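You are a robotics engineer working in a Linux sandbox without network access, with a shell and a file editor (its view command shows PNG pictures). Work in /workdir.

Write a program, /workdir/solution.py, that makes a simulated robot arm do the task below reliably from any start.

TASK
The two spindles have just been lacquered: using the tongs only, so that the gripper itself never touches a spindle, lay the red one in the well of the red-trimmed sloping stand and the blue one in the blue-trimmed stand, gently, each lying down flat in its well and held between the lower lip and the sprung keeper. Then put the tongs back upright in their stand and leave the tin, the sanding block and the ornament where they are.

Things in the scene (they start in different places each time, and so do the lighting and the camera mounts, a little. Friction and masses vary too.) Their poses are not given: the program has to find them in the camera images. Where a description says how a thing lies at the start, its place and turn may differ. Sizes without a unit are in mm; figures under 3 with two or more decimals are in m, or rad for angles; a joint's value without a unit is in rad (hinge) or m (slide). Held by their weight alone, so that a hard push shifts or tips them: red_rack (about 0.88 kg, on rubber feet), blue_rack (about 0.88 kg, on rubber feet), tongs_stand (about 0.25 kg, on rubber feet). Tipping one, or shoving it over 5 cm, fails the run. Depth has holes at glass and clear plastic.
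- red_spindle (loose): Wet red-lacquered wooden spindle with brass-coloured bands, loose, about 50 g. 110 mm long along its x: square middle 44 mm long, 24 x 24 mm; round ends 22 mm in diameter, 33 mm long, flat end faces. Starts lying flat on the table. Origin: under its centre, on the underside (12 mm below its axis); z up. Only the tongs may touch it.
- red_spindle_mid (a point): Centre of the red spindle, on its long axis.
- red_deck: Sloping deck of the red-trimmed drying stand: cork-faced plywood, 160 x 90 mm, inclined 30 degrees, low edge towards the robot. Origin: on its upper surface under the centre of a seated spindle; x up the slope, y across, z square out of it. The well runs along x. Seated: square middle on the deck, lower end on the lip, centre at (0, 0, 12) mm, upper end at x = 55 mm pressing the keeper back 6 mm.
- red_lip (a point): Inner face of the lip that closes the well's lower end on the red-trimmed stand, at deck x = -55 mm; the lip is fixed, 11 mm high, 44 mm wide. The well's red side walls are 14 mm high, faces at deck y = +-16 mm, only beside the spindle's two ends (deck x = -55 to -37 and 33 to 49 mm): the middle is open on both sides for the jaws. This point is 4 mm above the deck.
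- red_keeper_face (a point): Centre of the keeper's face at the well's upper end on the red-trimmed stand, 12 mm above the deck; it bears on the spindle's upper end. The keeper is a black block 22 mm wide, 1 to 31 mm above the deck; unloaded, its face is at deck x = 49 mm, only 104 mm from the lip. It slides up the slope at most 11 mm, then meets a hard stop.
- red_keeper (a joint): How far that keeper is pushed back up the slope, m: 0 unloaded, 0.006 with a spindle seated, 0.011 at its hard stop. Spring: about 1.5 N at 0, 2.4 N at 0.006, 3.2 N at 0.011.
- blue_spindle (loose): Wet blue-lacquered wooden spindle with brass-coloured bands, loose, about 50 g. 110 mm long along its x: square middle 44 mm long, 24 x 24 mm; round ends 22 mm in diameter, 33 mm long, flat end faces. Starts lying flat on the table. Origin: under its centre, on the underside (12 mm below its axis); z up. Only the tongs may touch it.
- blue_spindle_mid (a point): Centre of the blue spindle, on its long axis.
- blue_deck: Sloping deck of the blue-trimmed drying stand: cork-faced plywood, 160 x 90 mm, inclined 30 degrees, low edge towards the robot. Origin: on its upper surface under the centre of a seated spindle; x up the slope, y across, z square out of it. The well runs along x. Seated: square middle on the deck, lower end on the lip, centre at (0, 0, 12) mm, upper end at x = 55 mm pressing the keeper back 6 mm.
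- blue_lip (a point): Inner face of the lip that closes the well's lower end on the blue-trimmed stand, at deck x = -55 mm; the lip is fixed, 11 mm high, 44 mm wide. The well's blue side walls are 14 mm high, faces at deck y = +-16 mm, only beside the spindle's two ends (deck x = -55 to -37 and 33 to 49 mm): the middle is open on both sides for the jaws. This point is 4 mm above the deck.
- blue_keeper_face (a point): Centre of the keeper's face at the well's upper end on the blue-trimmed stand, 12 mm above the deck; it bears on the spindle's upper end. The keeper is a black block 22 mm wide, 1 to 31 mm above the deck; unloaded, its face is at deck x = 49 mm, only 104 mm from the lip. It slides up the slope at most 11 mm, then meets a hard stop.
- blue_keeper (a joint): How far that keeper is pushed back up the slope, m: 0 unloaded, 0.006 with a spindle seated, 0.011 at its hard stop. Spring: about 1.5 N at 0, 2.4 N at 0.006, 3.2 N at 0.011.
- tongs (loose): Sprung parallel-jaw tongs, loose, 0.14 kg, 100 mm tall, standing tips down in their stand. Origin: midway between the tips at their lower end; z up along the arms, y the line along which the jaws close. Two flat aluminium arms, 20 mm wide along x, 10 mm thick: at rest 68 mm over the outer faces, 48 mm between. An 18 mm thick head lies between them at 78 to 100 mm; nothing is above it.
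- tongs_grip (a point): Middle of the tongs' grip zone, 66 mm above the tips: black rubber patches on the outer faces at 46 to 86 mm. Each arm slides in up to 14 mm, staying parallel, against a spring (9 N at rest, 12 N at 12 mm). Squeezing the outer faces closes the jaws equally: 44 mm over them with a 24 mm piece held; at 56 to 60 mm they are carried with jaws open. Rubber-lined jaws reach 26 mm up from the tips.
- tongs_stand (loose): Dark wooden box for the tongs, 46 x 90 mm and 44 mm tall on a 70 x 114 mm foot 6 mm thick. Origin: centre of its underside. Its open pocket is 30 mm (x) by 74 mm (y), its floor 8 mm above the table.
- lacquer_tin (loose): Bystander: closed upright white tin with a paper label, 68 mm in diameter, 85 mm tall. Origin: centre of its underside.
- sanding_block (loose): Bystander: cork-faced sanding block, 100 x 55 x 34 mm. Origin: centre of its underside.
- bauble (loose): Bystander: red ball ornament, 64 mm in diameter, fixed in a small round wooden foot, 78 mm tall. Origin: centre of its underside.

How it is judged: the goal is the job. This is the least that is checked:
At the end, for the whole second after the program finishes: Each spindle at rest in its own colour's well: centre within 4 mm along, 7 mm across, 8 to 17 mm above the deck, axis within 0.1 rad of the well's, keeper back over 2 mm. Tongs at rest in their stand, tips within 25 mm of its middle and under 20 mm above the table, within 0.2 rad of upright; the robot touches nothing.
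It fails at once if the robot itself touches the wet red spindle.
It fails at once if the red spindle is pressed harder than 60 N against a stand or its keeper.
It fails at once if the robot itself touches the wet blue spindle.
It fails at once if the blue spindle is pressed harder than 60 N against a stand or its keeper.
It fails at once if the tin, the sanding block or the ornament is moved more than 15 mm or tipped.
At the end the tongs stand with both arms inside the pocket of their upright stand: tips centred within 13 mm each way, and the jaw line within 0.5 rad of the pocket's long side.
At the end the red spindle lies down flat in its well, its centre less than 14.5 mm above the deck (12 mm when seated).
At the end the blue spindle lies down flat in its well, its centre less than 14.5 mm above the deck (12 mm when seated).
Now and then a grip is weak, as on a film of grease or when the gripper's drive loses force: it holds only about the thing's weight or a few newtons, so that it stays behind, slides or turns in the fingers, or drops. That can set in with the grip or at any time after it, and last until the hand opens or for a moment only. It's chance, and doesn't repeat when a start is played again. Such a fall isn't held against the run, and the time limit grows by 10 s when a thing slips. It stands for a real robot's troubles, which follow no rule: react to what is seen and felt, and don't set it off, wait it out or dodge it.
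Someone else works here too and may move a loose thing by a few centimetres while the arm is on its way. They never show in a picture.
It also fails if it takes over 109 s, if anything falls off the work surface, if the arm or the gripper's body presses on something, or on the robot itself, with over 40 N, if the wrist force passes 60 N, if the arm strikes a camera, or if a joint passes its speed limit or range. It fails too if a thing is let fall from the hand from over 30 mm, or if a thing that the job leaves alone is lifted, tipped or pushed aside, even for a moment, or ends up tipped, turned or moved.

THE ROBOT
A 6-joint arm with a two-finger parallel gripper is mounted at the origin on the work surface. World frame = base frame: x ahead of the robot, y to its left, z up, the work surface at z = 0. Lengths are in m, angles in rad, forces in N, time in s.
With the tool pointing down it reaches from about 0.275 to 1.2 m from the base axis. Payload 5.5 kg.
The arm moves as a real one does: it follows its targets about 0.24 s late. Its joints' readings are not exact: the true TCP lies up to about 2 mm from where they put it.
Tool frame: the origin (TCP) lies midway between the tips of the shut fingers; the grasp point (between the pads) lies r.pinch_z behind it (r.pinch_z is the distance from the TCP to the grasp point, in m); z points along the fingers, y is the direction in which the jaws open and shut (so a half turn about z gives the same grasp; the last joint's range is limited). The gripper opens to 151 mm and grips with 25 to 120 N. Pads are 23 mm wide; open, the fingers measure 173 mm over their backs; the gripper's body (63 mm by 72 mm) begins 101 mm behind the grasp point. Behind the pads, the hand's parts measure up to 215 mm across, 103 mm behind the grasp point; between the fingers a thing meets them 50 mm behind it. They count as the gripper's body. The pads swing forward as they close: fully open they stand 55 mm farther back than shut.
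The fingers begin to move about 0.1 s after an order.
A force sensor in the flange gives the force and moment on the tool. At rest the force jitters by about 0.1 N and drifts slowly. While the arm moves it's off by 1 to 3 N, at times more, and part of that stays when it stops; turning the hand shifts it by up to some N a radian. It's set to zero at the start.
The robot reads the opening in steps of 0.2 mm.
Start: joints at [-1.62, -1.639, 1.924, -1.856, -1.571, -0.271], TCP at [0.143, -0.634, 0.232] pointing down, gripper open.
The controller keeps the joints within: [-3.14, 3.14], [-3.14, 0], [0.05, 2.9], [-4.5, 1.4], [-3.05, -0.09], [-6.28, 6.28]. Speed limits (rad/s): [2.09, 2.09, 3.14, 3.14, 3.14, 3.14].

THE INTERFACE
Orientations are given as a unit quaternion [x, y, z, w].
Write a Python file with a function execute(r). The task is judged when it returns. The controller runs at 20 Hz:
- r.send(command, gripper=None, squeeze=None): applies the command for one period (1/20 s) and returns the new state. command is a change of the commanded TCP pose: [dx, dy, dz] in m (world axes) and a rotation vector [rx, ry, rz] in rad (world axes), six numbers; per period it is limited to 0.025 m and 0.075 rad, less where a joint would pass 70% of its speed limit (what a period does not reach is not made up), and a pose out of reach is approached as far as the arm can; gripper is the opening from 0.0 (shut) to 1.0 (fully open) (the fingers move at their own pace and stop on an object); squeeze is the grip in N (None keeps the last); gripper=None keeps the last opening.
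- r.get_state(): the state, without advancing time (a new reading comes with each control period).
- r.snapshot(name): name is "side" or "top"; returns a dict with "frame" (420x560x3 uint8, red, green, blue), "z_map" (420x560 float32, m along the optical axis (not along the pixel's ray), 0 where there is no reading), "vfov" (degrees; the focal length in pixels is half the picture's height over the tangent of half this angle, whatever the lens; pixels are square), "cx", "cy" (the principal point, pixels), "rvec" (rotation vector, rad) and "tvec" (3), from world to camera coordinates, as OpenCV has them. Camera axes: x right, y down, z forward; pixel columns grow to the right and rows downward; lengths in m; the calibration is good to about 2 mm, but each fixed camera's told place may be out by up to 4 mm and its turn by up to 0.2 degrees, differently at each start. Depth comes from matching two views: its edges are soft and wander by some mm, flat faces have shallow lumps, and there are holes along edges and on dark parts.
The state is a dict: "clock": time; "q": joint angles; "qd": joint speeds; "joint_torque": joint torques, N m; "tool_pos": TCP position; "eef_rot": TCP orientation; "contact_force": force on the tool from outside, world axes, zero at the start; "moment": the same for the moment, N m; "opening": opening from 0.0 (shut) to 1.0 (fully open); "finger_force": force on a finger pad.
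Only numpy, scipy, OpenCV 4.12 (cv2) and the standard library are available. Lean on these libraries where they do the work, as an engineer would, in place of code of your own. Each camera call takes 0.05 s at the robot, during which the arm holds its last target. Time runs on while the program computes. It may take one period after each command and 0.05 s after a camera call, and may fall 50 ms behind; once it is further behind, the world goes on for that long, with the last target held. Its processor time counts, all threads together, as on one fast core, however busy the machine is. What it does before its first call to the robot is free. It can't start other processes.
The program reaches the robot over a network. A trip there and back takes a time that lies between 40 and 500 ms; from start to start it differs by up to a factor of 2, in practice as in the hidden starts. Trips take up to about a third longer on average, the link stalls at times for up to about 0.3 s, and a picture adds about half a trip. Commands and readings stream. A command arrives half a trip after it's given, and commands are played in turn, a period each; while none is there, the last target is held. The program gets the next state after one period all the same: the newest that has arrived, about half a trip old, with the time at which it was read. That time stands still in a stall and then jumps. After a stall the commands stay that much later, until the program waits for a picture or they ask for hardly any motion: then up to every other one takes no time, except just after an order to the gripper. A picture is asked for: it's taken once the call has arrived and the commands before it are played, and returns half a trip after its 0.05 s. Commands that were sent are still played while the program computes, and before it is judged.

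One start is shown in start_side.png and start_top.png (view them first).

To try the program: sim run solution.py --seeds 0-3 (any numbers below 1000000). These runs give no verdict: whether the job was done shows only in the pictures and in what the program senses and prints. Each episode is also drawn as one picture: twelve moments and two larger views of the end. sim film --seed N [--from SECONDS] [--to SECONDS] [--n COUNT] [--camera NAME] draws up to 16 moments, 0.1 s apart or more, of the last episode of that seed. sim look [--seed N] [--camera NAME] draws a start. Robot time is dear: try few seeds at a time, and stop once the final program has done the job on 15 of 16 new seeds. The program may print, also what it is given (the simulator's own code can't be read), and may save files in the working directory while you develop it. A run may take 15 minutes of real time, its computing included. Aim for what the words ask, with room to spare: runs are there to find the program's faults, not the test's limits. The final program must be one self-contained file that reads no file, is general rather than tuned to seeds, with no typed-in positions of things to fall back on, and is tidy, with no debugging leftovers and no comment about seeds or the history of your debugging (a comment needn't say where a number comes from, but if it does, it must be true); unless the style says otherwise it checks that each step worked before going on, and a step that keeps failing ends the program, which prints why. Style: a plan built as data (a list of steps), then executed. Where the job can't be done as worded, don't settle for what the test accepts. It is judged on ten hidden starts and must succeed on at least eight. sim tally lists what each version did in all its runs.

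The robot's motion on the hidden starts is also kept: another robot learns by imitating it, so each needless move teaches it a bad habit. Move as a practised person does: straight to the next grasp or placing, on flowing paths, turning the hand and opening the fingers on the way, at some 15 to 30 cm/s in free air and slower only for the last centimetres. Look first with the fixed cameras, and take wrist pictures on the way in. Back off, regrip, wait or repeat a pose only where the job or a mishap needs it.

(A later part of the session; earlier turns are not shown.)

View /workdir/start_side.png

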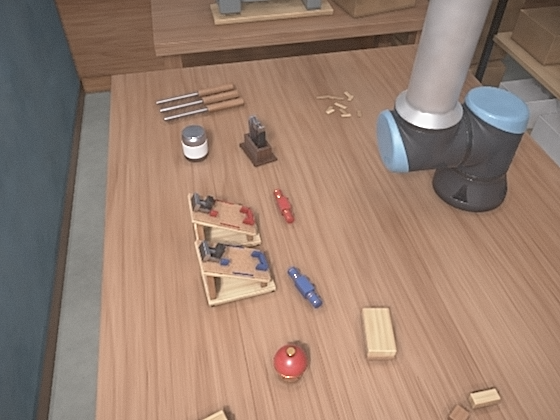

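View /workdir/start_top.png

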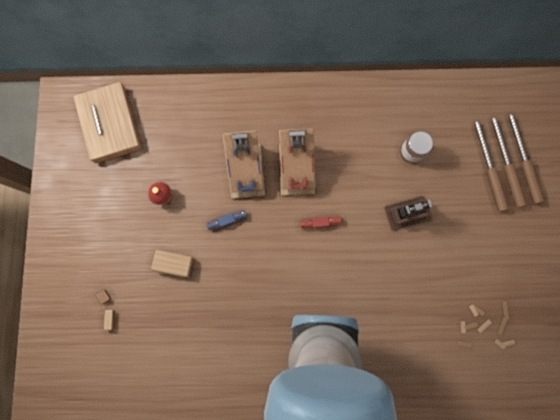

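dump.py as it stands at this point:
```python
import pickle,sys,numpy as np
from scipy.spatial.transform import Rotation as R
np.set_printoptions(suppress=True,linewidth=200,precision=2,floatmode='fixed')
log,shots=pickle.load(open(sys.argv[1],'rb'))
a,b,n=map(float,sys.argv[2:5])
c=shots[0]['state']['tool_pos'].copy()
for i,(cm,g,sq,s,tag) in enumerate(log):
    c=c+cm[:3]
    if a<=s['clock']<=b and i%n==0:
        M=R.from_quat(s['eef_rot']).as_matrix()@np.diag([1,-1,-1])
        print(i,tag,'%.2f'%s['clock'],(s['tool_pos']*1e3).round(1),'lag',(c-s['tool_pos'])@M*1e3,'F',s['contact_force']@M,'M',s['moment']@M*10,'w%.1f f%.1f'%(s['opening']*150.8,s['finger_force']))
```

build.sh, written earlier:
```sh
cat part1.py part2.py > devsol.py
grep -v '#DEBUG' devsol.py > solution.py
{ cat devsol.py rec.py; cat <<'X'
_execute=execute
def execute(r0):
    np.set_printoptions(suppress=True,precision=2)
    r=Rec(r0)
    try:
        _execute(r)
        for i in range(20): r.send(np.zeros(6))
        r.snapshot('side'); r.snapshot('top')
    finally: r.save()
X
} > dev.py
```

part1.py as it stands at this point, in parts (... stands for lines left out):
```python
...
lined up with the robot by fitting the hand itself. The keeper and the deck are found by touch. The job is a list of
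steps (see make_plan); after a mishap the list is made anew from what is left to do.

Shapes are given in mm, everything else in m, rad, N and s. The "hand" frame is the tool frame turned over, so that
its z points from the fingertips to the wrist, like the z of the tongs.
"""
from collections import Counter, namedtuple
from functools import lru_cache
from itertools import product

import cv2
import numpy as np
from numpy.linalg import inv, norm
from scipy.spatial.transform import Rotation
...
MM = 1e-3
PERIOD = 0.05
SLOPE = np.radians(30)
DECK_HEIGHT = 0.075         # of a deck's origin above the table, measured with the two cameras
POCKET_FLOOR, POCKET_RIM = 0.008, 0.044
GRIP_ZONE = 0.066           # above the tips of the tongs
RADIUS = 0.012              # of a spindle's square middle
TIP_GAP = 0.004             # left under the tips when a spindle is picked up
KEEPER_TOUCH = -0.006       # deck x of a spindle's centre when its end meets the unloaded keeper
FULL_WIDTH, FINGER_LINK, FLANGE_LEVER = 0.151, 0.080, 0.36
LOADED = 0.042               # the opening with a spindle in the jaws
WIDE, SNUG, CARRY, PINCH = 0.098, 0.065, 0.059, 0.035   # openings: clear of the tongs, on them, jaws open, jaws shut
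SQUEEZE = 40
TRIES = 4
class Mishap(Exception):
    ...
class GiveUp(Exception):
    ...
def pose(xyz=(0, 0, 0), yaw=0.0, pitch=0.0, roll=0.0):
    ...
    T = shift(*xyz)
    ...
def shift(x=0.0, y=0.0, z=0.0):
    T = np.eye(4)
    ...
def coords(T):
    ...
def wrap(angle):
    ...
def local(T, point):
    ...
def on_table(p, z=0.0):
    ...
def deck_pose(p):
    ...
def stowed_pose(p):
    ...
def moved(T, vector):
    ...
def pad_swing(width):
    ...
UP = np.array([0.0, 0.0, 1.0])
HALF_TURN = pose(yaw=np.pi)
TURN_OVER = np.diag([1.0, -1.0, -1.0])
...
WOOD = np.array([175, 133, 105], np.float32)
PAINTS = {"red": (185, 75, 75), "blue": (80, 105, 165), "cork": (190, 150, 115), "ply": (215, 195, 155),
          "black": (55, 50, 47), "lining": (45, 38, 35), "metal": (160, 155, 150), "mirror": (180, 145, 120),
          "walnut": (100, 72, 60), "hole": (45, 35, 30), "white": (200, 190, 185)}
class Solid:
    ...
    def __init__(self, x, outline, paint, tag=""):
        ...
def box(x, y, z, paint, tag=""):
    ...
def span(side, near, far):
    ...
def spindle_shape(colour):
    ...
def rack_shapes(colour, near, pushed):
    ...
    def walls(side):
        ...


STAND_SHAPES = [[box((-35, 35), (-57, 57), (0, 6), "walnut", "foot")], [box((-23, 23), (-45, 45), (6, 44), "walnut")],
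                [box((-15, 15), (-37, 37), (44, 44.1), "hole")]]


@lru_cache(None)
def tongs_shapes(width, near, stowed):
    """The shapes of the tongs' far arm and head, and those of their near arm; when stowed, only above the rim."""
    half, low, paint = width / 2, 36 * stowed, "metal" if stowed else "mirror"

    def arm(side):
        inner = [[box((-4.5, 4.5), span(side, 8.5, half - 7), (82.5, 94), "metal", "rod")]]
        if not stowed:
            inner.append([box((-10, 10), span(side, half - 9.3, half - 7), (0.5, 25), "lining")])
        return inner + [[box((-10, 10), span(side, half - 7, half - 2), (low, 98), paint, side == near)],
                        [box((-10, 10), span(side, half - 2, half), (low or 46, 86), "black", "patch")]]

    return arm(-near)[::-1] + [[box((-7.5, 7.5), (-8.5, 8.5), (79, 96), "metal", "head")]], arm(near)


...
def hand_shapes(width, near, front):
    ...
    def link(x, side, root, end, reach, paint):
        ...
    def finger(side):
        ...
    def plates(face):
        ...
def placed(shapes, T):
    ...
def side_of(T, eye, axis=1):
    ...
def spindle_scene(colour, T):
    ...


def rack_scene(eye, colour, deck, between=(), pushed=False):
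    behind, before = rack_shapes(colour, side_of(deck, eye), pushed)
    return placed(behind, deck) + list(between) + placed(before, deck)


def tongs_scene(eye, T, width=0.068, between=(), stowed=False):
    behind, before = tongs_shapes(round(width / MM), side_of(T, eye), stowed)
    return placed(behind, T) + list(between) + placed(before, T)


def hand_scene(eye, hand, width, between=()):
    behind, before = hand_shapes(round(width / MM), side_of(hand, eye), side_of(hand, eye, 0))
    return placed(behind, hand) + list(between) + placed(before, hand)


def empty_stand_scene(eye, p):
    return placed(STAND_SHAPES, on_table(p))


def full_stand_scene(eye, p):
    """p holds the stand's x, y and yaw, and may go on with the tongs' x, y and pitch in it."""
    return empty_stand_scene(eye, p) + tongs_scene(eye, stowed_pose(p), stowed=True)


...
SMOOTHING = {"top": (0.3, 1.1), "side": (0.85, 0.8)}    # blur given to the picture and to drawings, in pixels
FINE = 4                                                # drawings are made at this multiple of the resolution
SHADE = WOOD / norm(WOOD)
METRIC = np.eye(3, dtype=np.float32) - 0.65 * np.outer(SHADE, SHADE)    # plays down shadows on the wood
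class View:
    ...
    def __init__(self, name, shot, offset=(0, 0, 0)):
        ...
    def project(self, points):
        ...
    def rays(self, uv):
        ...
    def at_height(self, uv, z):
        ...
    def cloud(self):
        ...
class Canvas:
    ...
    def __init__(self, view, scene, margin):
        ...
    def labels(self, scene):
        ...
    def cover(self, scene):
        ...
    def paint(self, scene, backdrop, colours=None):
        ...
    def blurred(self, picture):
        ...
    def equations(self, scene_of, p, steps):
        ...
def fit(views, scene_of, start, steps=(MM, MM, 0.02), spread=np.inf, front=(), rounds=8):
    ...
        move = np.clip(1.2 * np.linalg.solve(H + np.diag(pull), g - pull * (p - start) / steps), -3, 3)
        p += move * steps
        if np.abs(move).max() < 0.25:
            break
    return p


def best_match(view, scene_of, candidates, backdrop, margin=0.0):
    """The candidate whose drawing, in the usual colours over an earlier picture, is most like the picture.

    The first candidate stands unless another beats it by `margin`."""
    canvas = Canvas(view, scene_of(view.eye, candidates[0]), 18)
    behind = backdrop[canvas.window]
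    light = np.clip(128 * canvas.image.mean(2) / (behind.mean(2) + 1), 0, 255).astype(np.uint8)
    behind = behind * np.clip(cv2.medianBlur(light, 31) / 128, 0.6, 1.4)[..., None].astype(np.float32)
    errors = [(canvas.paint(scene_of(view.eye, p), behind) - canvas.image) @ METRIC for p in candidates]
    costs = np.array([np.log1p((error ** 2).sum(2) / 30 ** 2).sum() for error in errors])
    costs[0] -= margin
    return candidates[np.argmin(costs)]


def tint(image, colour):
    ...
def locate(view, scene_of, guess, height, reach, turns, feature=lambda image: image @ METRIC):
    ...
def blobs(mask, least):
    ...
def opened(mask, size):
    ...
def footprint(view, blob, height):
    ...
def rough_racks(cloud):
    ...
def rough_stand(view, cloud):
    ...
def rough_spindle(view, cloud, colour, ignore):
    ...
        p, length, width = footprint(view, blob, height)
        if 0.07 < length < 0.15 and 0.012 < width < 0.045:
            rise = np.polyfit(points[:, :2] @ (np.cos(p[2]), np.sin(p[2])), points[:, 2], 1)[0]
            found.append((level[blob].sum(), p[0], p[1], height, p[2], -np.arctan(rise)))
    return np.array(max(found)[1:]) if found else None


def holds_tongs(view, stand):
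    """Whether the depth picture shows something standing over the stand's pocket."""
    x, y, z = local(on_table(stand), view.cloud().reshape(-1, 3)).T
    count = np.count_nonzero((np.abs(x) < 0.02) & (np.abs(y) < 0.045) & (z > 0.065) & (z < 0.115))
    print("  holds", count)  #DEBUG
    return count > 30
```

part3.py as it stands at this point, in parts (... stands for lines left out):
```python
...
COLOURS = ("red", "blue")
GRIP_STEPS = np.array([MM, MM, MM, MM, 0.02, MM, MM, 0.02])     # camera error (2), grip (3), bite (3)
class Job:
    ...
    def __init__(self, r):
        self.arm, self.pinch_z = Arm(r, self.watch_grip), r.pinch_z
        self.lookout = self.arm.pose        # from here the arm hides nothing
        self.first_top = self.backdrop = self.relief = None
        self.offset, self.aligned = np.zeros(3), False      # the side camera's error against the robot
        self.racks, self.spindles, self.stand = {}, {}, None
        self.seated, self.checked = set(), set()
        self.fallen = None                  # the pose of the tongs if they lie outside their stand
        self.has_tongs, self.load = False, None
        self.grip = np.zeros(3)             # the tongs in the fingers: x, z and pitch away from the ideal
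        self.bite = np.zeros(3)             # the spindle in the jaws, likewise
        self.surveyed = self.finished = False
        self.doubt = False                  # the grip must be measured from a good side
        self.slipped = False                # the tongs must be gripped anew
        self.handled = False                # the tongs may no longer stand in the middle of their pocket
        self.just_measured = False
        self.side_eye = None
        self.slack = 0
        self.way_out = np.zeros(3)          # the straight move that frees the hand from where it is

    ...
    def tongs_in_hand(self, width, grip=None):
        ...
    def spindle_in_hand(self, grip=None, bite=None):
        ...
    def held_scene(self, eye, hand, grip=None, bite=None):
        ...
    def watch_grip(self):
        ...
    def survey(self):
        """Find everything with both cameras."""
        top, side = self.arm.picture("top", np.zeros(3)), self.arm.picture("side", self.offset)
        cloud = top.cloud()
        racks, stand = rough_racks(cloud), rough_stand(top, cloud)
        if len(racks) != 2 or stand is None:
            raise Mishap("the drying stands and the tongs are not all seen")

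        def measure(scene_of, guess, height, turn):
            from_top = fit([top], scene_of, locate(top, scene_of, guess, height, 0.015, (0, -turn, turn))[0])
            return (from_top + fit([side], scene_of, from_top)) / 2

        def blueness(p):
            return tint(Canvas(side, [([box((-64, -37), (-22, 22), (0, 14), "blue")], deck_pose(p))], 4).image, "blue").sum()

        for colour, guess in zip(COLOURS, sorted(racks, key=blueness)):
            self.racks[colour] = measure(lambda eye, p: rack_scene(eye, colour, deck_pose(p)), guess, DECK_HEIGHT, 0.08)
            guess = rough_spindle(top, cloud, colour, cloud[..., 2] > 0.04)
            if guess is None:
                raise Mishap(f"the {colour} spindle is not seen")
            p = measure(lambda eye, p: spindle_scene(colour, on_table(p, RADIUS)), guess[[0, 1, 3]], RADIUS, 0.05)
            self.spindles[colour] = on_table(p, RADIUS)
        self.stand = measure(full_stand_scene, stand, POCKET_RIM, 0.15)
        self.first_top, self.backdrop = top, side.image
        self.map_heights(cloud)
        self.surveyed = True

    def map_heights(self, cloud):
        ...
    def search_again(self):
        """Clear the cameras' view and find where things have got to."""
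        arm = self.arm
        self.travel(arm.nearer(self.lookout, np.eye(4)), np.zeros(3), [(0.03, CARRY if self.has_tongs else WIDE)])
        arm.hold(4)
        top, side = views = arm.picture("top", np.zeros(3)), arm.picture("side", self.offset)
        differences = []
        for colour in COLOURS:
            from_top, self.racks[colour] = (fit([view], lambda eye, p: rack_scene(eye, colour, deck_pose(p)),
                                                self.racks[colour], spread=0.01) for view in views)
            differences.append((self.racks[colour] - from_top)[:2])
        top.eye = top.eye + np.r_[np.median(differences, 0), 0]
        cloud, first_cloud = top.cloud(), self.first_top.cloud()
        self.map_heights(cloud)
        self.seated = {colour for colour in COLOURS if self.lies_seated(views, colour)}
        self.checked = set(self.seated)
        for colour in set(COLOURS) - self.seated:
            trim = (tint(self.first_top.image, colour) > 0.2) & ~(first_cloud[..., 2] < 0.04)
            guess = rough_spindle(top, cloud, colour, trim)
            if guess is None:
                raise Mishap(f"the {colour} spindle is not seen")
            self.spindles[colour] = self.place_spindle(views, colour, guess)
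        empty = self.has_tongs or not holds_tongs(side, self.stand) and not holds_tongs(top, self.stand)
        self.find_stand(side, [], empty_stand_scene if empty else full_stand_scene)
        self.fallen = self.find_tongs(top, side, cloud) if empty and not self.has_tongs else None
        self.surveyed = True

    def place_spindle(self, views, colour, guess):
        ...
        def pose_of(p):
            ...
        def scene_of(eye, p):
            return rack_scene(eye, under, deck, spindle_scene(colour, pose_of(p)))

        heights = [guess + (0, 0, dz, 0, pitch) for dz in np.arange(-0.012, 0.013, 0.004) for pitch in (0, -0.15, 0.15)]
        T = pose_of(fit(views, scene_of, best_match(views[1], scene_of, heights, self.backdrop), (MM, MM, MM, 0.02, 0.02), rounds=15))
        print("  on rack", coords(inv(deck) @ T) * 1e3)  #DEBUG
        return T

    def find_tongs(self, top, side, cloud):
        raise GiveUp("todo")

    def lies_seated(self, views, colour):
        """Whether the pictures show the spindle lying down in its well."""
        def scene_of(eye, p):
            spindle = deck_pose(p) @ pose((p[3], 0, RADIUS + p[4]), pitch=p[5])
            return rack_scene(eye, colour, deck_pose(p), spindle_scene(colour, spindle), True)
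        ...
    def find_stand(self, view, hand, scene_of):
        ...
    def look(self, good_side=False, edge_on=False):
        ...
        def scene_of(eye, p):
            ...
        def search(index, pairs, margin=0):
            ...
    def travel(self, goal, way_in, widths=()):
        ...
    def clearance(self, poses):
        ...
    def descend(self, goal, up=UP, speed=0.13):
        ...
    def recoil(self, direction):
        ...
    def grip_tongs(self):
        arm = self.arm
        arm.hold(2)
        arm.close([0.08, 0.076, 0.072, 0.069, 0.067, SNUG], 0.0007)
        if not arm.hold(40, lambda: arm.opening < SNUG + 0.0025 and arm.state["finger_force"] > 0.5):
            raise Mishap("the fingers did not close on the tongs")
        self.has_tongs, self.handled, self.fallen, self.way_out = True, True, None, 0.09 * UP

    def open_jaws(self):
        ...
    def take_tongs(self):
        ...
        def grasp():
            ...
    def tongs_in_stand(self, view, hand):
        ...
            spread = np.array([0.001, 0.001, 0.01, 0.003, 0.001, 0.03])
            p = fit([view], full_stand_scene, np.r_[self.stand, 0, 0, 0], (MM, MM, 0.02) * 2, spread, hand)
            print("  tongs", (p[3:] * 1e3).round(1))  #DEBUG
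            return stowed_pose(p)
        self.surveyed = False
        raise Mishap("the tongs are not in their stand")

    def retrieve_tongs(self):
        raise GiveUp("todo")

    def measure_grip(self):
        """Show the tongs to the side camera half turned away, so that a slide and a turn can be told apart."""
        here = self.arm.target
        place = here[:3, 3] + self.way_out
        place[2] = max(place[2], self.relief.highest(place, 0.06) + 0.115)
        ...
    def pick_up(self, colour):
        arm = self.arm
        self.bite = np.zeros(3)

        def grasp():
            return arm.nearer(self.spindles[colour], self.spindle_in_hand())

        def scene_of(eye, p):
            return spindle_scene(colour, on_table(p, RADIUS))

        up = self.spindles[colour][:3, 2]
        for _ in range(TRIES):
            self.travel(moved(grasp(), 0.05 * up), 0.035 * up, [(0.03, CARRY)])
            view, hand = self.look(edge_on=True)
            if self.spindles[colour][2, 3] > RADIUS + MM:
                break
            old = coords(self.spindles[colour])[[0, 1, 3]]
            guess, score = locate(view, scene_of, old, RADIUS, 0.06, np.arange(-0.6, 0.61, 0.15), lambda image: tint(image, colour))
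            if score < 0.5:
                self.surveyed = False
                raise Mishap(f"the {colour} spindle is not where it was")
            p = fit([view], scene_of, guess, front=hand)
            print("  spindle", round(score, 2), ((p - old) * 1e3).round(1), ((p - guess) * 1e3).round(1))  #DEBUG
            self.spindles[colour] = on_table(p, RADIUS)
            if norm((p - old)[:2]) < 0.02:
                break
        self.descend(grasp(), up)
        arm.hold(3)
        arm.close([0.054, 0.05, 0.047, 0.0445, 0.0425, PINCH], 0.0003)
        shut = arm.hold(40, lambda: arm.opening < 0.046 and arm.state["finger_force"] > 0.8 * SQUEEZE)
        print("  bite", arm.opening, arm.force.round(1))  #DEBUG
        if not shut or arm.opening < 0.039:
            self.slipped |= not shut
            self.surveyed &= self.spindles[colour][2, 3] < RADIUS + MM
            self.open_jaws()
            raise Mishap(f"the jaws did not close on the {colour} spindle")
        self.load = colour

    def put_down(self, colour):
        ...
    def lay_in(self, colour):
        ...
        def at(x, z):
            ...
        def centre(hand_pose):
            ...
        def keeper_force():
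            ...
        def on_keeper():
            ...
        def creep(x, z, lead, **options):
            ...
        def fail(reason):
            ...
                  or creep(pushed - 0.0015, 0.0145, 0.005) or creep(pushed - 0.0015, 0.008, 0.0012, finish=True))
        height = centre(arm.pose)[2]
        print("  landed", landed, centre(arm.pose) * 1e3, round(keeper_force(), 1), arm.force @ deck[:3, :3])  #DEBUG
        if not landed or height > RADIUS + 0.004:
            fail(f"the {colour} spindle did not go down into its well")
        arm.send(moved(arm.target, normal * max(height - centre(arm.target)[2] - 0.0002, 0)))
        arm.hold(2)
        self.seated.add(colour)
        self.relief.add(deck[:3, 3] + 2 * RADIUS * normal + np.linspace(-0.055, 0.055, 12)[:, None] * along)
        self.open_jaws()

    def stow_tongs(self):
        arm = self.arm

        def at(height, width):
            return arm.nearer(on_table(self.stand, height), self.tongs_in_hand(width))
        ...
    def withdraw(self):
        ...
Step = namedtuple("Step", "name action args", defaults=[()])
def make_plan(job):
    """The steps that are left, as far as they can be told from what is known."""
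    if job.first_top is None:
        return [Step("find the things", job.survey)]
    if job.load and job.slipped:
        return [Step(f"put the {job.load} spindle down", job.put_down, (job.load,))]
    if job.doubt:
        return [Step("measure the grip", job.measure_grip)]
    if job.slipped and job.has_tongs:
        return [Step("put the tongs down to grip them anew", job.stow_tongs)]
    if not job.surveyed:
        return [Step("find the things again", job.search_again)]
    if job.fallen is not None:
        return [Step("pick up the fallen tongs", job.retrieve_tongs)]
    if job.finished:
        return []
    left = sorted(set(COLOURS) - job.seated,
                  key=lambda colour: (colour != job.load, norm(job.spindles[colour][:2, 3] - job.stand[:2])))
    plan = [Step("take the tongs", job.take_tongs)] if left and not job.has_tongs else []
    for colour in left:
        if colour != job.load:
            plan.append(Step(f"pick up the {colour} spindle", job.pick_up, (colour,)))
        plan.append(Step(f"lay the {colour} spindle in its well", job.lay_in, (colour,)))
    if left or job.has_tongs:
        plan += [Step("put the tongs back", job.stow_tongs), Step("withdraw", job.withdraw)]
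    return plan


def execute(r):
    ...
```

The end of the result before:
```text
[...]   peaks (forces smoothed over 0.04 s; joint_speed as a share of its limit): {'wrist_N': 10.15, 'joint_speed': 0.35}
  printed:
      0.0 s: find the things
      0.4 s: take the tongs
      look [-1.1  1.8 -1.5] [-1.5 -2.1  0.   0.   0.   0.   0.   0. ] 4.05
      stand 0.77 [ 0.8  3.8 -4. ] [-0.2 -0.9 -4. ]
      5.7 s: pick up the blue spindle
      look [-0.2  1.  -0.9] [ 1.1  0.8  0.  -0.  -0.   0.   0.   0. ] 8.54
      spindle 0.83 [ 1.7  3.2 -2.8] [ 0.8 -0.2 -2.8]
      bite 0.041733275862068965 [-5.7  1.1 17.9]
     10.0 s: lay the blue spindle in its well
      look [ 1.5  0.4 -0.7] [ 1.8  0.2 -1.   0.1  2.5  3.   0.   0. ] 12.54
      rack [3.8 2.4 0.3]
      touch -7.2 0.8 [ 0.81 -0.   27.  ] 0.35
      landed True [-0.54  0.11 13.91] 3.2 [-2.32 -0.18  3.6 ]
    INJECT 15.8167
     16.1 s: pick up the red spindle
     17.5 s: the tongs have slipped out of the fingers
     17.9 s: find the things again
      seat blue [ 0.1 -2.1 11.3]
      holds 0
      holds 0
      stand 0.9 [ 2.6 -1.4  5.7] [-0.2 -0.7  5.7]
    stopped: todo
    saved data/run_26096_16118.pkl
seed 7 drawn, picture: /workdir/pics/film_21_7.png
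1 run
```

```bash
cd /workdir; cat > v4.py <<'E'
import pickle,sys,cv2,numpy as np
from part1 import View
rows=[]
for fn in sys.argv[1:]:
    log,shots=pickle.load(open(fn,'rb'))
    t,s=shots[-1],shots[-2]; P=View('top',t).cloud()
    z=cv2.applyColorMap(np.clip((np.nan_to_num(P[...,2])+.01)/.08*255,0,255).astype(np.uint8),cv2.COLORMAP_TURBO)
    f=lambda a:cv2.resize(a,None,fx=2.6,fy=2.6,interpolation=cv2.INTER_CUBIC)
    rows.append(np.hstack([f(t['frame'][110:310,180:440,::-1]),f(z[110:310,180:440]),f(s['frame'][110:310,170:400,::-1])]))
cv2.imwrite('pics/t.png',np.vstack(rows))
E
python3 v4.py data/run_26088_16122.pkl data/run_26092_16114.pkl data/run_26096_16118.pkl; python3 dump.py data/run_26096_16118.pkl 9.5 10.4 1
```

View /workdir/pics/t.png

```text
161 pick up the blue spindle 9.53 [459.80  45.40  56.10] lag [ 0.07  0.21 -6.96] F [-1.75 -0.88 -1.44] M [-0.12  0.42  0.09] w59.2 f10.6
162 pick up the blue spindle 9.57 [459.70  45.40  53.90] lag [ 0.13  0.20 -4.74] F [-2.30  0.47 -1.95] M [0.06 0.50 0.23] w59.2 f10.6
163 pick up the blue spindle 9.62 [459.80  45.40  52.40] lag [ 0.14  0.17 -3.21] F [-2.11 -0.11 -1.11] M [0.03 0.43 0.17] w59.2 f10.6
164 pick up the blue spindle 9.68 [459.80  45.50  51.30] lag [ 0.14  0.15 -1.84] F [-1.35 -0.21 -0.76] M [-0.04  0.31  0.05] w59.2 f10.6
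165 pick up the blue spindle 9.72 [459.80  45.50  50.60] lag [ 0.14  0.13 -1.09] F [-1.52 -0.74 -1.22] M [0.01 0.15 0.07] w57.7 f10.9
166 pick up the blue spindle 9.77 [459.80  45.50  50.20] lag [ 0.13  0.12 -0.66] F [-1.46 -0.52 -1.02] M [-0.04  0.32  0.07] w53.9 f11.3
167 pick up the blue spindle 9.82 [459.80  45.50  49.80] lag [ 0.13  0.11 -0.30] F [-1.35 -0.65 -0.99] M [-0.05  0.36  0.07] w49.9 f11.8
168 pick up the blue spindle 9.88 [459.80  45.50  49.60] lag [ 0.12  0.10 -0.06] F [-0.97 -0.81 -0.87] M [-0.71 -0.09  0.05] w45.9 f12.3
169 pick up the blue spindle 9.93 [459.80  45.50  49.50] lag [0.12 0.10 0.04] F [-1.22 -1.15 -0.62] M [-2.60  0.32  0.05] w43.7 f12.8
170 pick up the blue spindle 9.97 [459.90  45.50  49.50] lag [ 0.03  0.03 -0.02] F [-5.38 -4.15 17.19] M [-15.13  15.97   0.09] w41.7 f35.7
171 lay the blue spindle in its well 10.03 [460.20  45.40  49.70] lag [-0.18 -0.15  0.21] F [-2.37 -0.63  4.63] M [-1.88  3.41  0.11] w41.3 f40.9
172 lay the blue spindle in its well 10.07 [460.20  45.40  49.70] lag [-0.19 -0.15  1.40] F [-2.58 -0.98  4.47] M [-2.15  3.75  0.04] w41.3 f40.9
173 lay the blue spindle in its well 10.12 [460.20  45.40  49.70] lag [-0.19 -0.15  4.03] F [-2.71 -0.63  4.96] M [-2.28  3.81  0.11] w41.3 f40.9
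174 lay the blue spindle in its well 10.18 [460.20  45.40  49.70] lag [-0.19 -0.15  8.25] F [-2.34 -0.78  4.40] M [-2.11  3.74  0.03] w41.3 f40.9
175 lay the blue spindle in its well 10.22 [460.20  45.40  49.70] lag [-0.17 -0.14 14.34] F [-1.86 -0.05  1.65] M [0.99 0.55 0.14] w41.3 f40.6
176 lay the blue spindle in its well 10.28 [460.00  45.40  49.80] lag [-0.04 -0.04 22.09] F [-1.68  0.04 -1.80] M [0.00 0.36 0.16] w41.3 f41.0
177 lay the blue spindle in its well 10.32 [459.80  45.50  50.20] lag [ 0.15  0.11 30.47] F [-1.57 -0.34 -2.10] M [-0.10  0.40  0.03] w41.3 f40.9
178 lay the blue spindle in its well 10.37 [459.70  45.50  51.10] lag [ 0.17  0.48 38.31] F [-1.65 -0.49 -2.49] M [0.00 0.42 0.14] w41.3 f40.9
```

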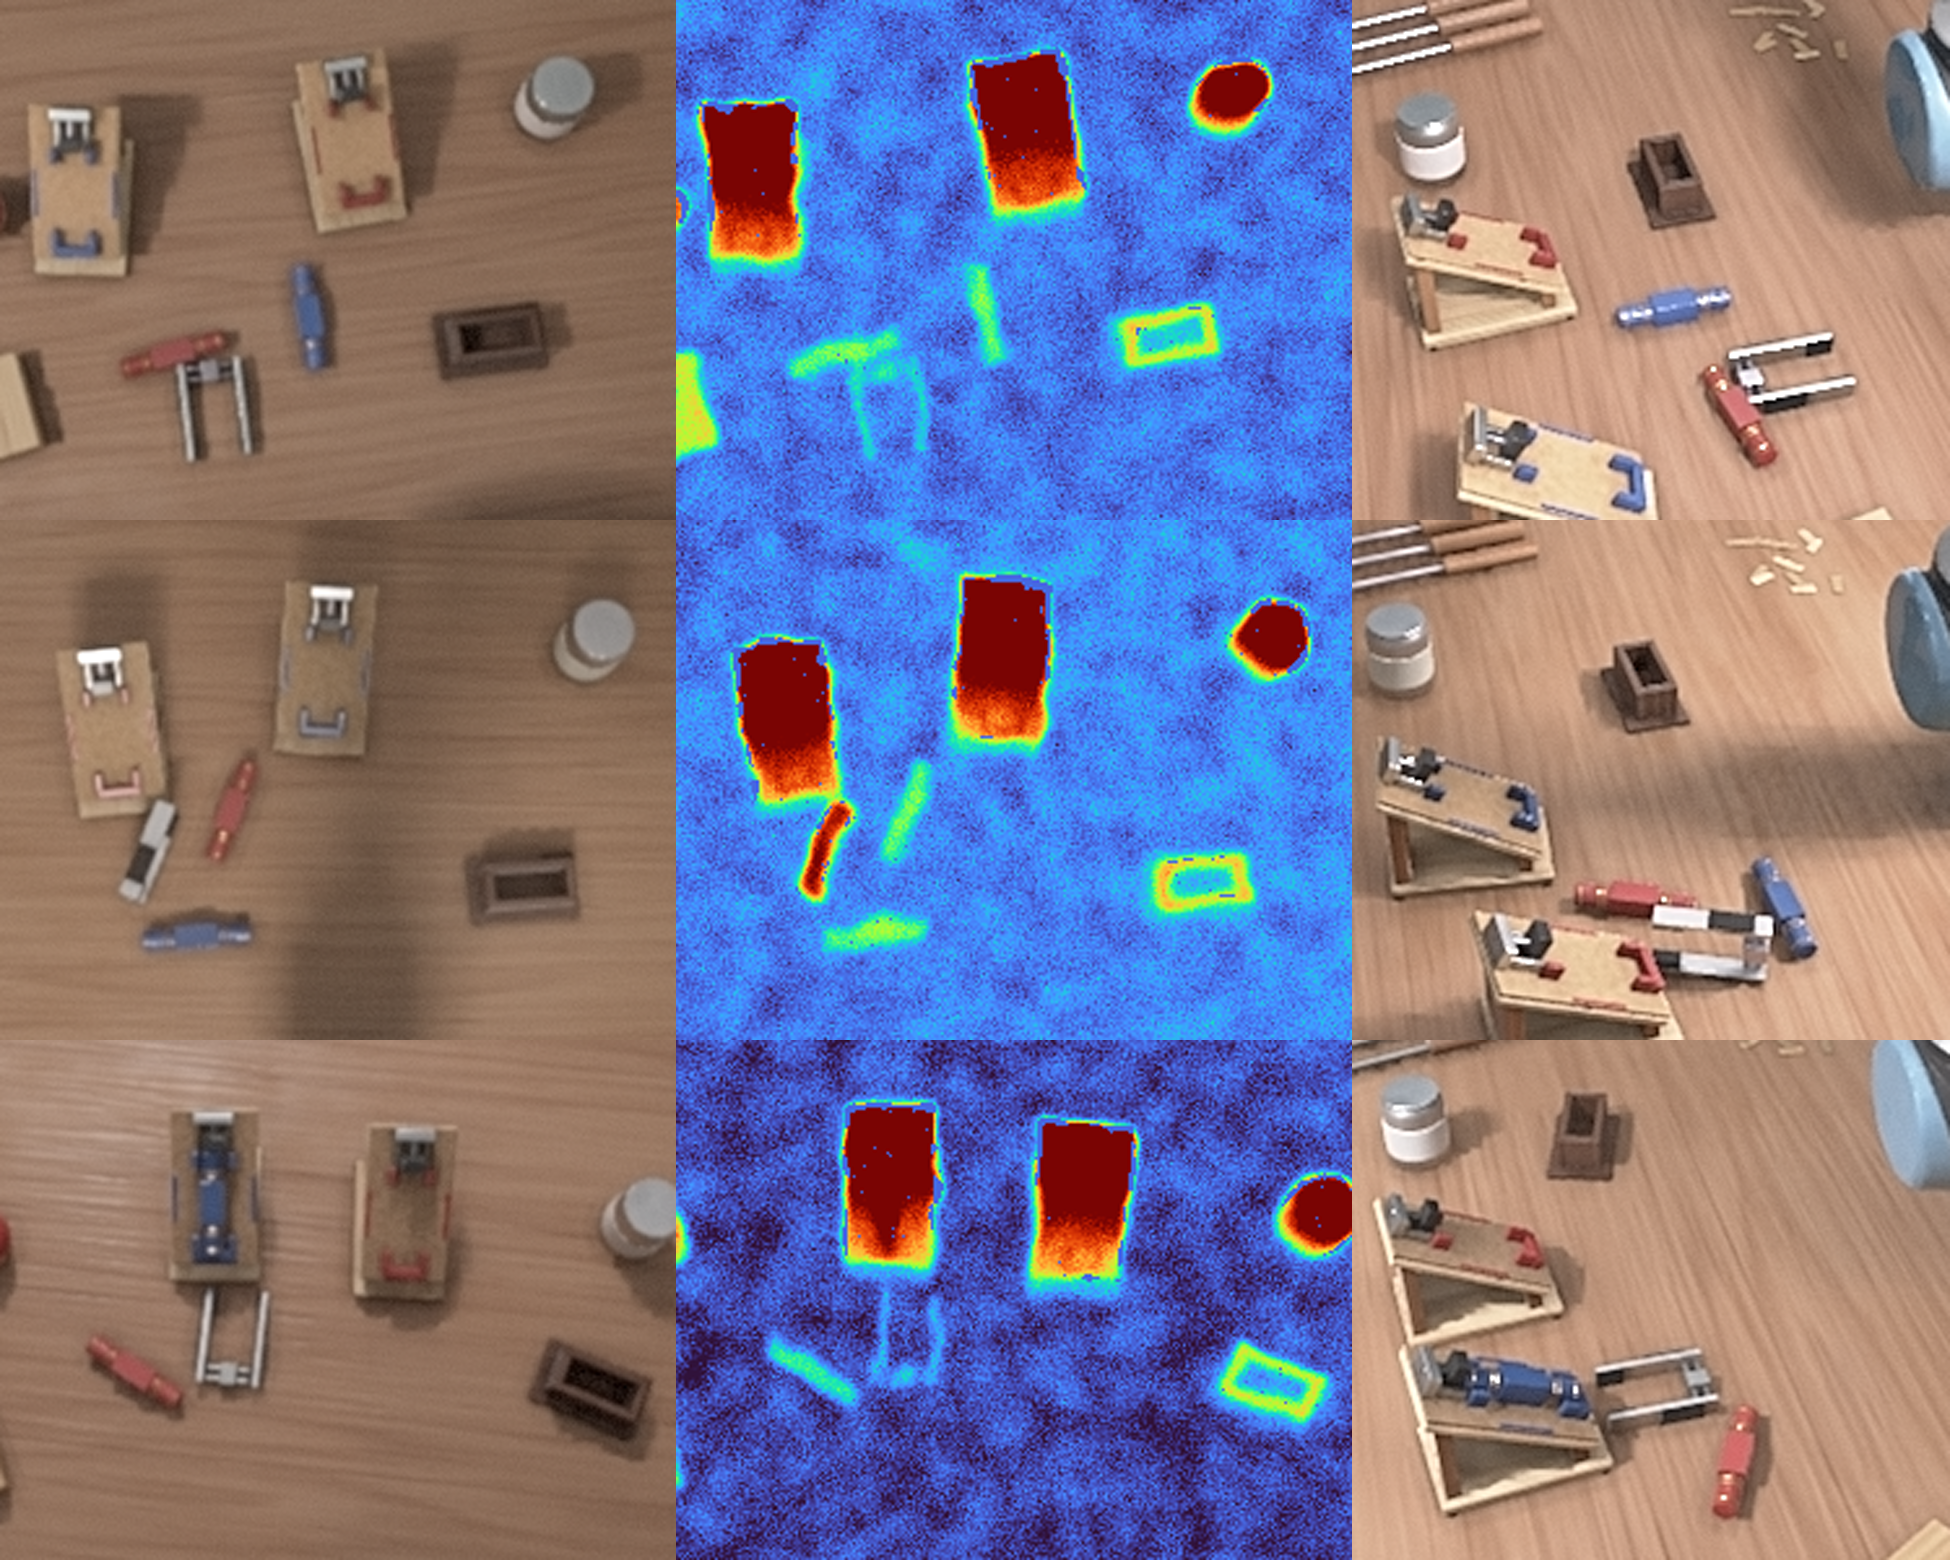

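```bash
cd /workdir; python3 - <<'E'
s=open('part1.py').read()
s=s.replace('''def tongs_shapes(width, near, stowed):
    """The shapes of the tongs' far arm and head, and those of their near arm; when stowed, only above the rim."""
    half, low, paint = width / 2, 36 * stowed, "metal" if stowed else "mirror"
''','''def tongs_shapes(width, near, how):
    """The shapes of the tongs' far arm and head, and those of their near arm.

    `how` is "stowed" (drawn above the rim only), "upright" (the arms mirror the table) or "lying"."""
    half, stowed = width / 2, how == "stowed"
    low, paint = 36 * stowed, "mirror" if how == "upright" else "metal"
''')
s=s.replace("between=(), stowed=False):","between=(), how=\"upright\"):").replace("side_of(T, eye), stowed)","side_of(T, eye), how)").replace("stowed_pose(p), stowed=True)","stowed_pose(p), how=\"stowed\")")
s=s.replace('''def empty_stand_scene''','''LIES = {"upright": np.eye(4), "flat": pose((-0.05, 0, 0.01), pitch=np.pi / 2),
        "on edge": pose((-0.05, 0, 0.034), np.pi / 2, roll=np.pi / 2)}     # the ways the tongs rest on the table


def loose_tongs_scene(lie, eye, p):
    return tongs_scene(eye, on_table(p) @ LIES[lie], how="upright" if lie == "upright" else "lying")


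def empty_stand_scene''')
s=s.replace("from functools import lru_cache","from functools import lru_cache, partial")
a=s.index("def best_match"); b=s.index("def tint")
s=s[:a]+'''def mismatch(view, scenes, backdrop):
    """How unlike the picture each scene is, drawn in the usual colours over an earlier picture."""
    canvas = Canvas(view, scenes[0], 18)
    behind = backdrop[canvas.window]
    light = np.clip(128 * canvas.image.mean(2) / (behind.mean(2) + 1), 0, 255).astype(np.uint8)
    behind = behind * np.clip(cv2.medianBlur(light, 31) / 128, 0.6, 1.4)[..., None].astype(np.float32)
    errors = [(canvas.paint(scene, behind) - canvas.image) @ METRIC for scene in scenes]
    return np.array([np.log1p((error ** 2).sum(2) / 30 ** 2).sum() for error in errors])


def best_match(view, scene_of, candidates, backdrop, margin=0.0):
    """The candidate whose scene is most like the picture; the first stands unless it is beaten by `margin`."""
    costs = mismatch(view, [scene_of(view.eye, p) for p in candidates], backdrop)
    costs[0] -= margin
    return candidates[np.argmin(costs)]


'''+s[b:]
s=s.replace('''def holds_tongs''','''def rough_tongs(view, earlier, stand):
    """x and y of the largest grey thing that is new since the earlier picture, away from the stand, or None."""
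    r, g, b = cv2.split(view.image)
    grey = (r - b < 0.16 * (r + b)) & (tint(view.image, "blue") < 0.6) & (r - g < 0.12 * (r + g))
    new = norm(cv2.GaussianBlur(view.image - earlier.image, (0, 0), 1), axis=2) > 25
    found = []
    for blob in blobs(cv2.dilate((grey & new).astype(np.uint8), np.ones((7, 7))), 200):
        xy = footprint(view, blob, 0.03)[0][:2]
        if norm(xy) > 0.3 and norm(xy - stand[:2]) > 0.04 and blob.sum() < 3000:
            found.append(((blob & grey & new).sum(), *xy))
    print("  grey", np.round(found, 2).tolist())  #DEBUG
    return np.array(max(found)[1:]) if found else None


def holds_tongs''')
open('part1.py','w').write(s)

s=open('part3.py').read()
s=s.replace("self.fallen = None                  # the pose of the tongs if they lie outside their stand","self.loose = None                   # how and where the tongs rest on the table, if they do")
s=s.replace("self.fallen = self.find_tongs(top, side, cloud)","self.loose = self.find_tongs(top, side)")
s=s.replace("self.handled, self.fallen, self.way_out","self.handled, self.loose, self.way_out")
s=s.replace('''        self.map_heights(cloud)
        self.surveyed = True

    def map_heights(self, cloud):
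        points = cloud[(cloud[..., 2] > 0.02) & (cloud[..., 2] < 0.17) & (norm(cloud[..., :2], axis=2) > 0.35)]
        points[norm(points[:, :2] - self.stand[:2], axis=1) < 0.06, 2] = POCKET_RIM
        self.relief = Relief()
        self.relief.add(points)
''','''        points = cloud[(cloud[..., 2] > 0.028) & (cloud[..., 2] < 0.17) & (norm(cloud[..., :2], axis=2) > 0.35)]
        points[norm(points[:, :2] - self.stand[:2], axis=1) < 0.06, 2] = POCKET_RIM
        self.relief.add(points)
        self.surveyed = True
''').replace("        self.map_heights(cloud)\n","").replace("self.first_top = self.backdrop = self.relief = None","self.first_top = self.backdrop = None\n        self.relief = Relief()")
s=s.replace('''    def find_tongs(self, top, side, cloud):
        raise GiveUp("todo")
''','''    def find_tongs(self, top, side):
        """How and where the tongs rest on the table."""
        xy, options = rough_tongs(top, self.first_top, self.stand), []
        if xy is None:
            raise Mishap("the tongs are not seen")
        for lie in LIES:
            scene_of = partial(loose_tongs_scene, lie)
            p = locate(top, scene_of, np.r_[xy, 0], 0.03, 0.05, np.arange(0, np.pi, 0.17))[0]
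            options += [(lie, fit([top, side], scene_of, p + (0, 0, turn), rounds=12)) for turn in (0, np.pi)]
        gains = sum(np.array([np.subtract(*mismatch(view, [scene, scene[:0]], earlier)) for scene in
                              (loose_tongs_scene(lie, view.eye, p) for lie, p in options)])
                    for view, earlier in ((top, self.first_top.image), (side, self.backdrop)))
        print("  loose", [(lie, p.round(3).tolist(), round(float(g))) for (lie, p), g in zip(options, gains)])  #DEBUG
        if gains.min() > -50:
            raise Mishap("the tongs do not rest on the table in a way that is known")
        return options[np.argmin(gains)]
''')
s=s.replace('''    def retrieve_tongs(self):
        raise GiveUp("todo")
''','''    def room(self, hand, width):
        """The least gap, in m, between the hand at this pose and the spindles or what else stands on the table."""
        behind, before = hand_shapes(round(width / MM), 1, 1)
        body = [(x * size, y * size, z) for x, y in product((-1, 0, 1), repeat=2)
                for z, size in ((0.12, 0.036), (0.16, 0.04), (0.2, 0.04), (0.25, 0.05), (0.3, 0.06), (0.4, 0.06))]
        points = np.vstack([solid.verts for shape in behind + before for solid in shape] + [body])
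        points = points @ hand[:3, :3].T + hand[:3, 3]
        over = points[:, 2] - self.relief.heights[self.relief.cells(points)]
        gaps = [over[over < points[:, 2]].min(initial=1)]
        for T in self.spindles.values():
            gaps.append(norm(np.maximum(np.abs(local(T, points)) - (0.055, RADIUS, RADIUS), 0), axis=1).min())
        return min(gaps)

    def right_tongs(self):
        """Pick the fallen tongs up with the hand leaning over their head, and stand them on a free spot."""
        arm, (lie, p) = self.arm, self.loose
        tongs = on_table(p) @ LIES[lie]
        gripped, closing = (0.068, [0.076, 0.072, 0.069, 0.066, 0.064]) if lie == "flat" else (0.02, [0.028, 0.023, 0.02, 0.015])
        wide, grasps = gripped + 0.016, []
        for lean, along, turn in product(np.radians([45, 35, 55, 25, 15]), (GRIP_ZONE, 0.056, 0.076), (0, np.pi)):
            height = 0.061 if lie != "flat" else self.pinch_z * np.cos(lean) + 0.0115 * np.sin(lean) + 0.004
            pads = pose((*(tongs @ shift(z=along))[:2, 3], height), p[2], lean) @ pose(yaw=turn)
            hand = pads @ shift(z=-self.pinch_z - pad_swing(gripped))
            room = min(self.room(hand, gripped), *(self.room(hand @ shift(z=z), wide) for z in (0, 0.015, 0.03)))
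            if room > 0.004 and not cramped(hand):
                grasps.append((0.2 * arm.effort(hand) + abs(lean - np.pi / 4) + 30 * abs(along - GRIP_ZONE) - 50 * min(room, 0.012), hand))
        if not grasps:
            raise GiveUp("the fallen tongs cannot be reached without touching something")
        grasp = min(grasps, key=lambda option: option[0])[1]
        held = inv(grasp) @ tongs
        spot = self.free_spot(tongs, held, wide)
        print("  right", coords(grasp), spot, self.room(grasp, wide))  #DEBUG

        back = grasp[:3, 2]
        self.travel(moved(grasp, 0.06 * back), 0.03 * back, [(0, wide)])
        arm.hold(10)
        arm.tare()
        self.surveyed = False
        self.descend(grasp, back, 0.07)
        arm.hold(4)
        arm.close(closing, 0.0007)
        if not arm.hold(40, lambda: arm.state["finger_force"] > 5):
            raise Mishap("the fingers did not close on the fallen tongs")
        self.way_out = 0.07 * UP
        self.travel(on_table(spot, 0.012) @ inv(held), 0.05 * UP)
        arm.hold(12)
        arm.tare()
        if arm.state["finger_force"] < 0.5:
            raise Mishap("the tongs have slipped out of the fingers")
        arm.feel(-0.02 * UP, 0.0015, lambda: arm.force[2] > 2.5, free=0.008, finish=True)
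        for arm.width in np.linspace(closing[-1], wide + 0.008, 12):
            arm.send(arm.target)
        arm.hold(4)
        arm.glide([arm.target @ shift(z=0.075)], 0.15)
        self.loose, self.surveyed, self.way_out = ("upright", spot), True, 0.03 * UP

    def free_spot(self, tongs, held, width):
        """x, y and yaw at which the tongs, posed `held` in the hand, can be stood up, on the robot's side of the racks."""
        farthest, spots = min(norm(p[:2]) for p in self.racks.values()) - 0.1, []
        heading = coords(tongs @ inv(held))[3]
        for dx, dy in product(np.arange(-0.24, 0.25, 0.03), repeat=2):
            xy = tongs[:2, 3] + (dx, dy)
            near = [norm(np.maximum(np.abs(local(T, np.r_[xy, RADIUS])) - (0.055, 0, 0), 0)) for T in self.spindles.values()]
            if 0.38 < norm(xy) < farthest and min(near) > 0.08 and self.relief.highest(xy, 0.05) == 0:
                for yaw in np.arange(0, 2 * np.pi, np.pi / 6):
                    hand = on_table((*xy, yaw)) @ inv(held)
                    if not cramped(hand):
                        spots.append((abs(wrap(coords(hand)[3] - heading)) + 5 * np.hypot(dx, dy), *xy, yaw))
        for _, *spot in sorted(spots):
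            if self.room(on_table(spot) @ inv(held), width) > 0.015:
                return np.array(spot)
        raise GiveUp("there is no free spot to stand the tongs on")

    def take_loose_tongs(self):
        """Grip the tongs where they stand on the table."""
        def grasp():
            return self.arm.nearer(on_table(p), self.tongs_in_hand(0.068))

        p, scene_of = self.loose[1], partial(loose_tongs_scene, "upright")
        self.grip, self.slipped = np.zeros(3), False
        self.travel(moved(grasp(), 0.11 * UP), 0.02 * UP, [(0, WIDE)])
        view, hand = self.look()
        if not holds_tongs(view, p):
            self.surveyed = False
            raise Mishap("the tongs are not standing where they were")
        p = fit([view], scene_of, p, spread=np.array([0.002, 0.002, 0.02]), front=hand)
        print("  upright", (p - self.loose[1]) * 1e3)  #DEBUG
        if self.room(grasp(), WIDE) < 0.004:
            raise GiveUp("the tongs cannot be reached without touching something")
        self.descend(grasp())
        self.grip_tongs()
''')
s=s.replace('''    if job.fallen is not None:
        return [Step("pick up the fallen tongs", job.retrieve_tongs)]
''','''    if job.loose:
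        plan = [] if job.loose[0] == "upright" else [Step("stand the fallen tongs up", job.right_tongs)]
        return plan + [Step("take the tongs from the table", job.take_loose_tongs)]
''')
s=s.replace("[0.054, 0.05, 0.047, 0.0445, 0.0425, PINCH]","[0.053, 0.048, 0.045, 0.0435, 0.0425, 0.0417, 0.041, PINCH]")
s=s.replace("        self.seated.add(colour)\n","        self.seated.add(colour)\n        self.spindles[colour] = deck @ shift(z=RADIUS)\n")
open('part3.py','w').write(s)
E
sh build.sh
cat > t10.py <<'E'
from devsol import *
import pickle,time,sys,io,contextlib,glob
np.set_printoptions(suppress=True,precision=3,linewidth=200)
class R:
    pinch_z=.018
    def get_state(s): return s.st
    def send(s,*a,**k): return s.st
    def snapshot(s,n): return s.d[n]
for fn in sys.argv[1:]:
    log,shots=pickle.load(open(fn,'rb')); r=R(); r.st=shots[0]['state']; r.d={d['name']:d for d in shots[:2]}
    j=Job(r); j.survey(); r.d={d['name']:d for d in shots[2:3]}; r.st=shots[2]['state']; j.arm.state=r.st; j.arm.target=j.arm.pose; j.look()
    r.d={d['name']:d for d in shots[-2:]}; r.st=shots[-1]['state']; j.arm.state=r.st; j.arm.target=j.arm.pose
    j.travel=lambda *a:None
    t=time.time()
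    try:
        j.search_again(); print(j.loose,j.seated,time.time()-t)
        j.travel=lambda *a:1/0
        j.right_tongs()
    except Exception as e: print(repr(e),time.time()-t)
E
OMP_NUM_THREADS=1 python3 t10.py data/run_26088_16122.pkl data/run_26092_16114.pkl data/run_26096_16118.pkl
```

```text
  look [ 0.3 -0.1  0. ] [0.4 0.  0.  0.  0.  0.  0.  0. ] 4.38
  holds 0
  holds 0
  stand 0.92 [ 1.7 -3.5 -0.4] [ 0.   1.5 -0.4]
  grey [[218.0, 0.49, 0.02], [443.0, 0.41, 0.12]]
  loose [('upright', [0.419, 0.097, 1.561], 258), ('upright', [0.419, 0.097, 4.705], 258), ('flat', [0.407, 0.126, 0.024], -556), ('flat', [0.405, 0.126, 3.165], -75), ('on edge', [0.469, 0.182, 3.126], 1171), ('on edge', [0.467, 0.182, 6.336], 1118)]
('flat', array([0.407, 0.126, 0.024])) set() 0.6146738529205322
  right [ 0.412  0.126  0.002  0.024  0.436 -0.   ] [0.357 0.154 5.76 ] 0.014558247080853765
ZeroDivisionError('division by zero') 0.6506469249725342
  look [ 3.3  0.4 -1.2] [ 3.2 -1.6  0.   0.   0.   0.   0.   0. ] 4.28
  holds 0
  holds 0
  stand 0.88 [ 2.9  4.8 -8.7] [-1.9 -3.8 -8.7]
  grey [[384.0, 0.49, 0.17], [141.0, 0.4, 0.15], [91.0, 0.4, 0.09]]
  loose [('upright', [0.505, 0.163, 1.426], 64), ('upright', [0.505, 0.163, 4.538], 60), ('flat', [0.508, 0.129, 1.49], 173), ('flat', [0.508, 0.131, 4.661], 557), ('on edge', [0.489, 0.174, 2.807], -877), ('on edge', [0.496, 0.173, 5.931], 146)]
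('on edge', array([0.489, 0.174, 2.807])) set() 0.7400937080383301
  right [0.486 0.175 0.048 2.807 0.785 0.   ] [0.446 0.248 4.189] 0.04410626519056059
ZeroDivisionError('division by zero') 0.7781903743743896
  look [-1.1  1.8 -1.5] [-1.5 -2.1  0.   0.   0.   0.   0.   0. ] 4.05
  seat blue [ 0.3 -2.1 10.1]
  holds 0
  holds 0
  stand 0.9 [1.  4.8 1.2] [-0.   0.1  1.2]
  grey [[346.0, 0.68, 0.15], [406.0, 0.51, 0.11]]
  loose [('upright', [0.469, 0.112, 0.006], -247), ('upright', [0.468, 0.112, 3.152], -244), ('flat', [0.518, 0.114, 3.142], -518), ('flat', [0.52, 0.114, 6.28], 103), ('on edge', [0.549, 0.098, 1.701], 742), ('on edge', [0.546, 0.09, 4.673], 810)]
('flat', array([0.518, 0.114, 3.142])) {'blue'} 0.7913553714752197
  right [ 0.516  0.114  0.004  0.001 -0.611  0.   ] [0.358 0.144 3.142] 0.018014517540996106
ZeroDivisionError('division by zero') 0.8253707885742188
```

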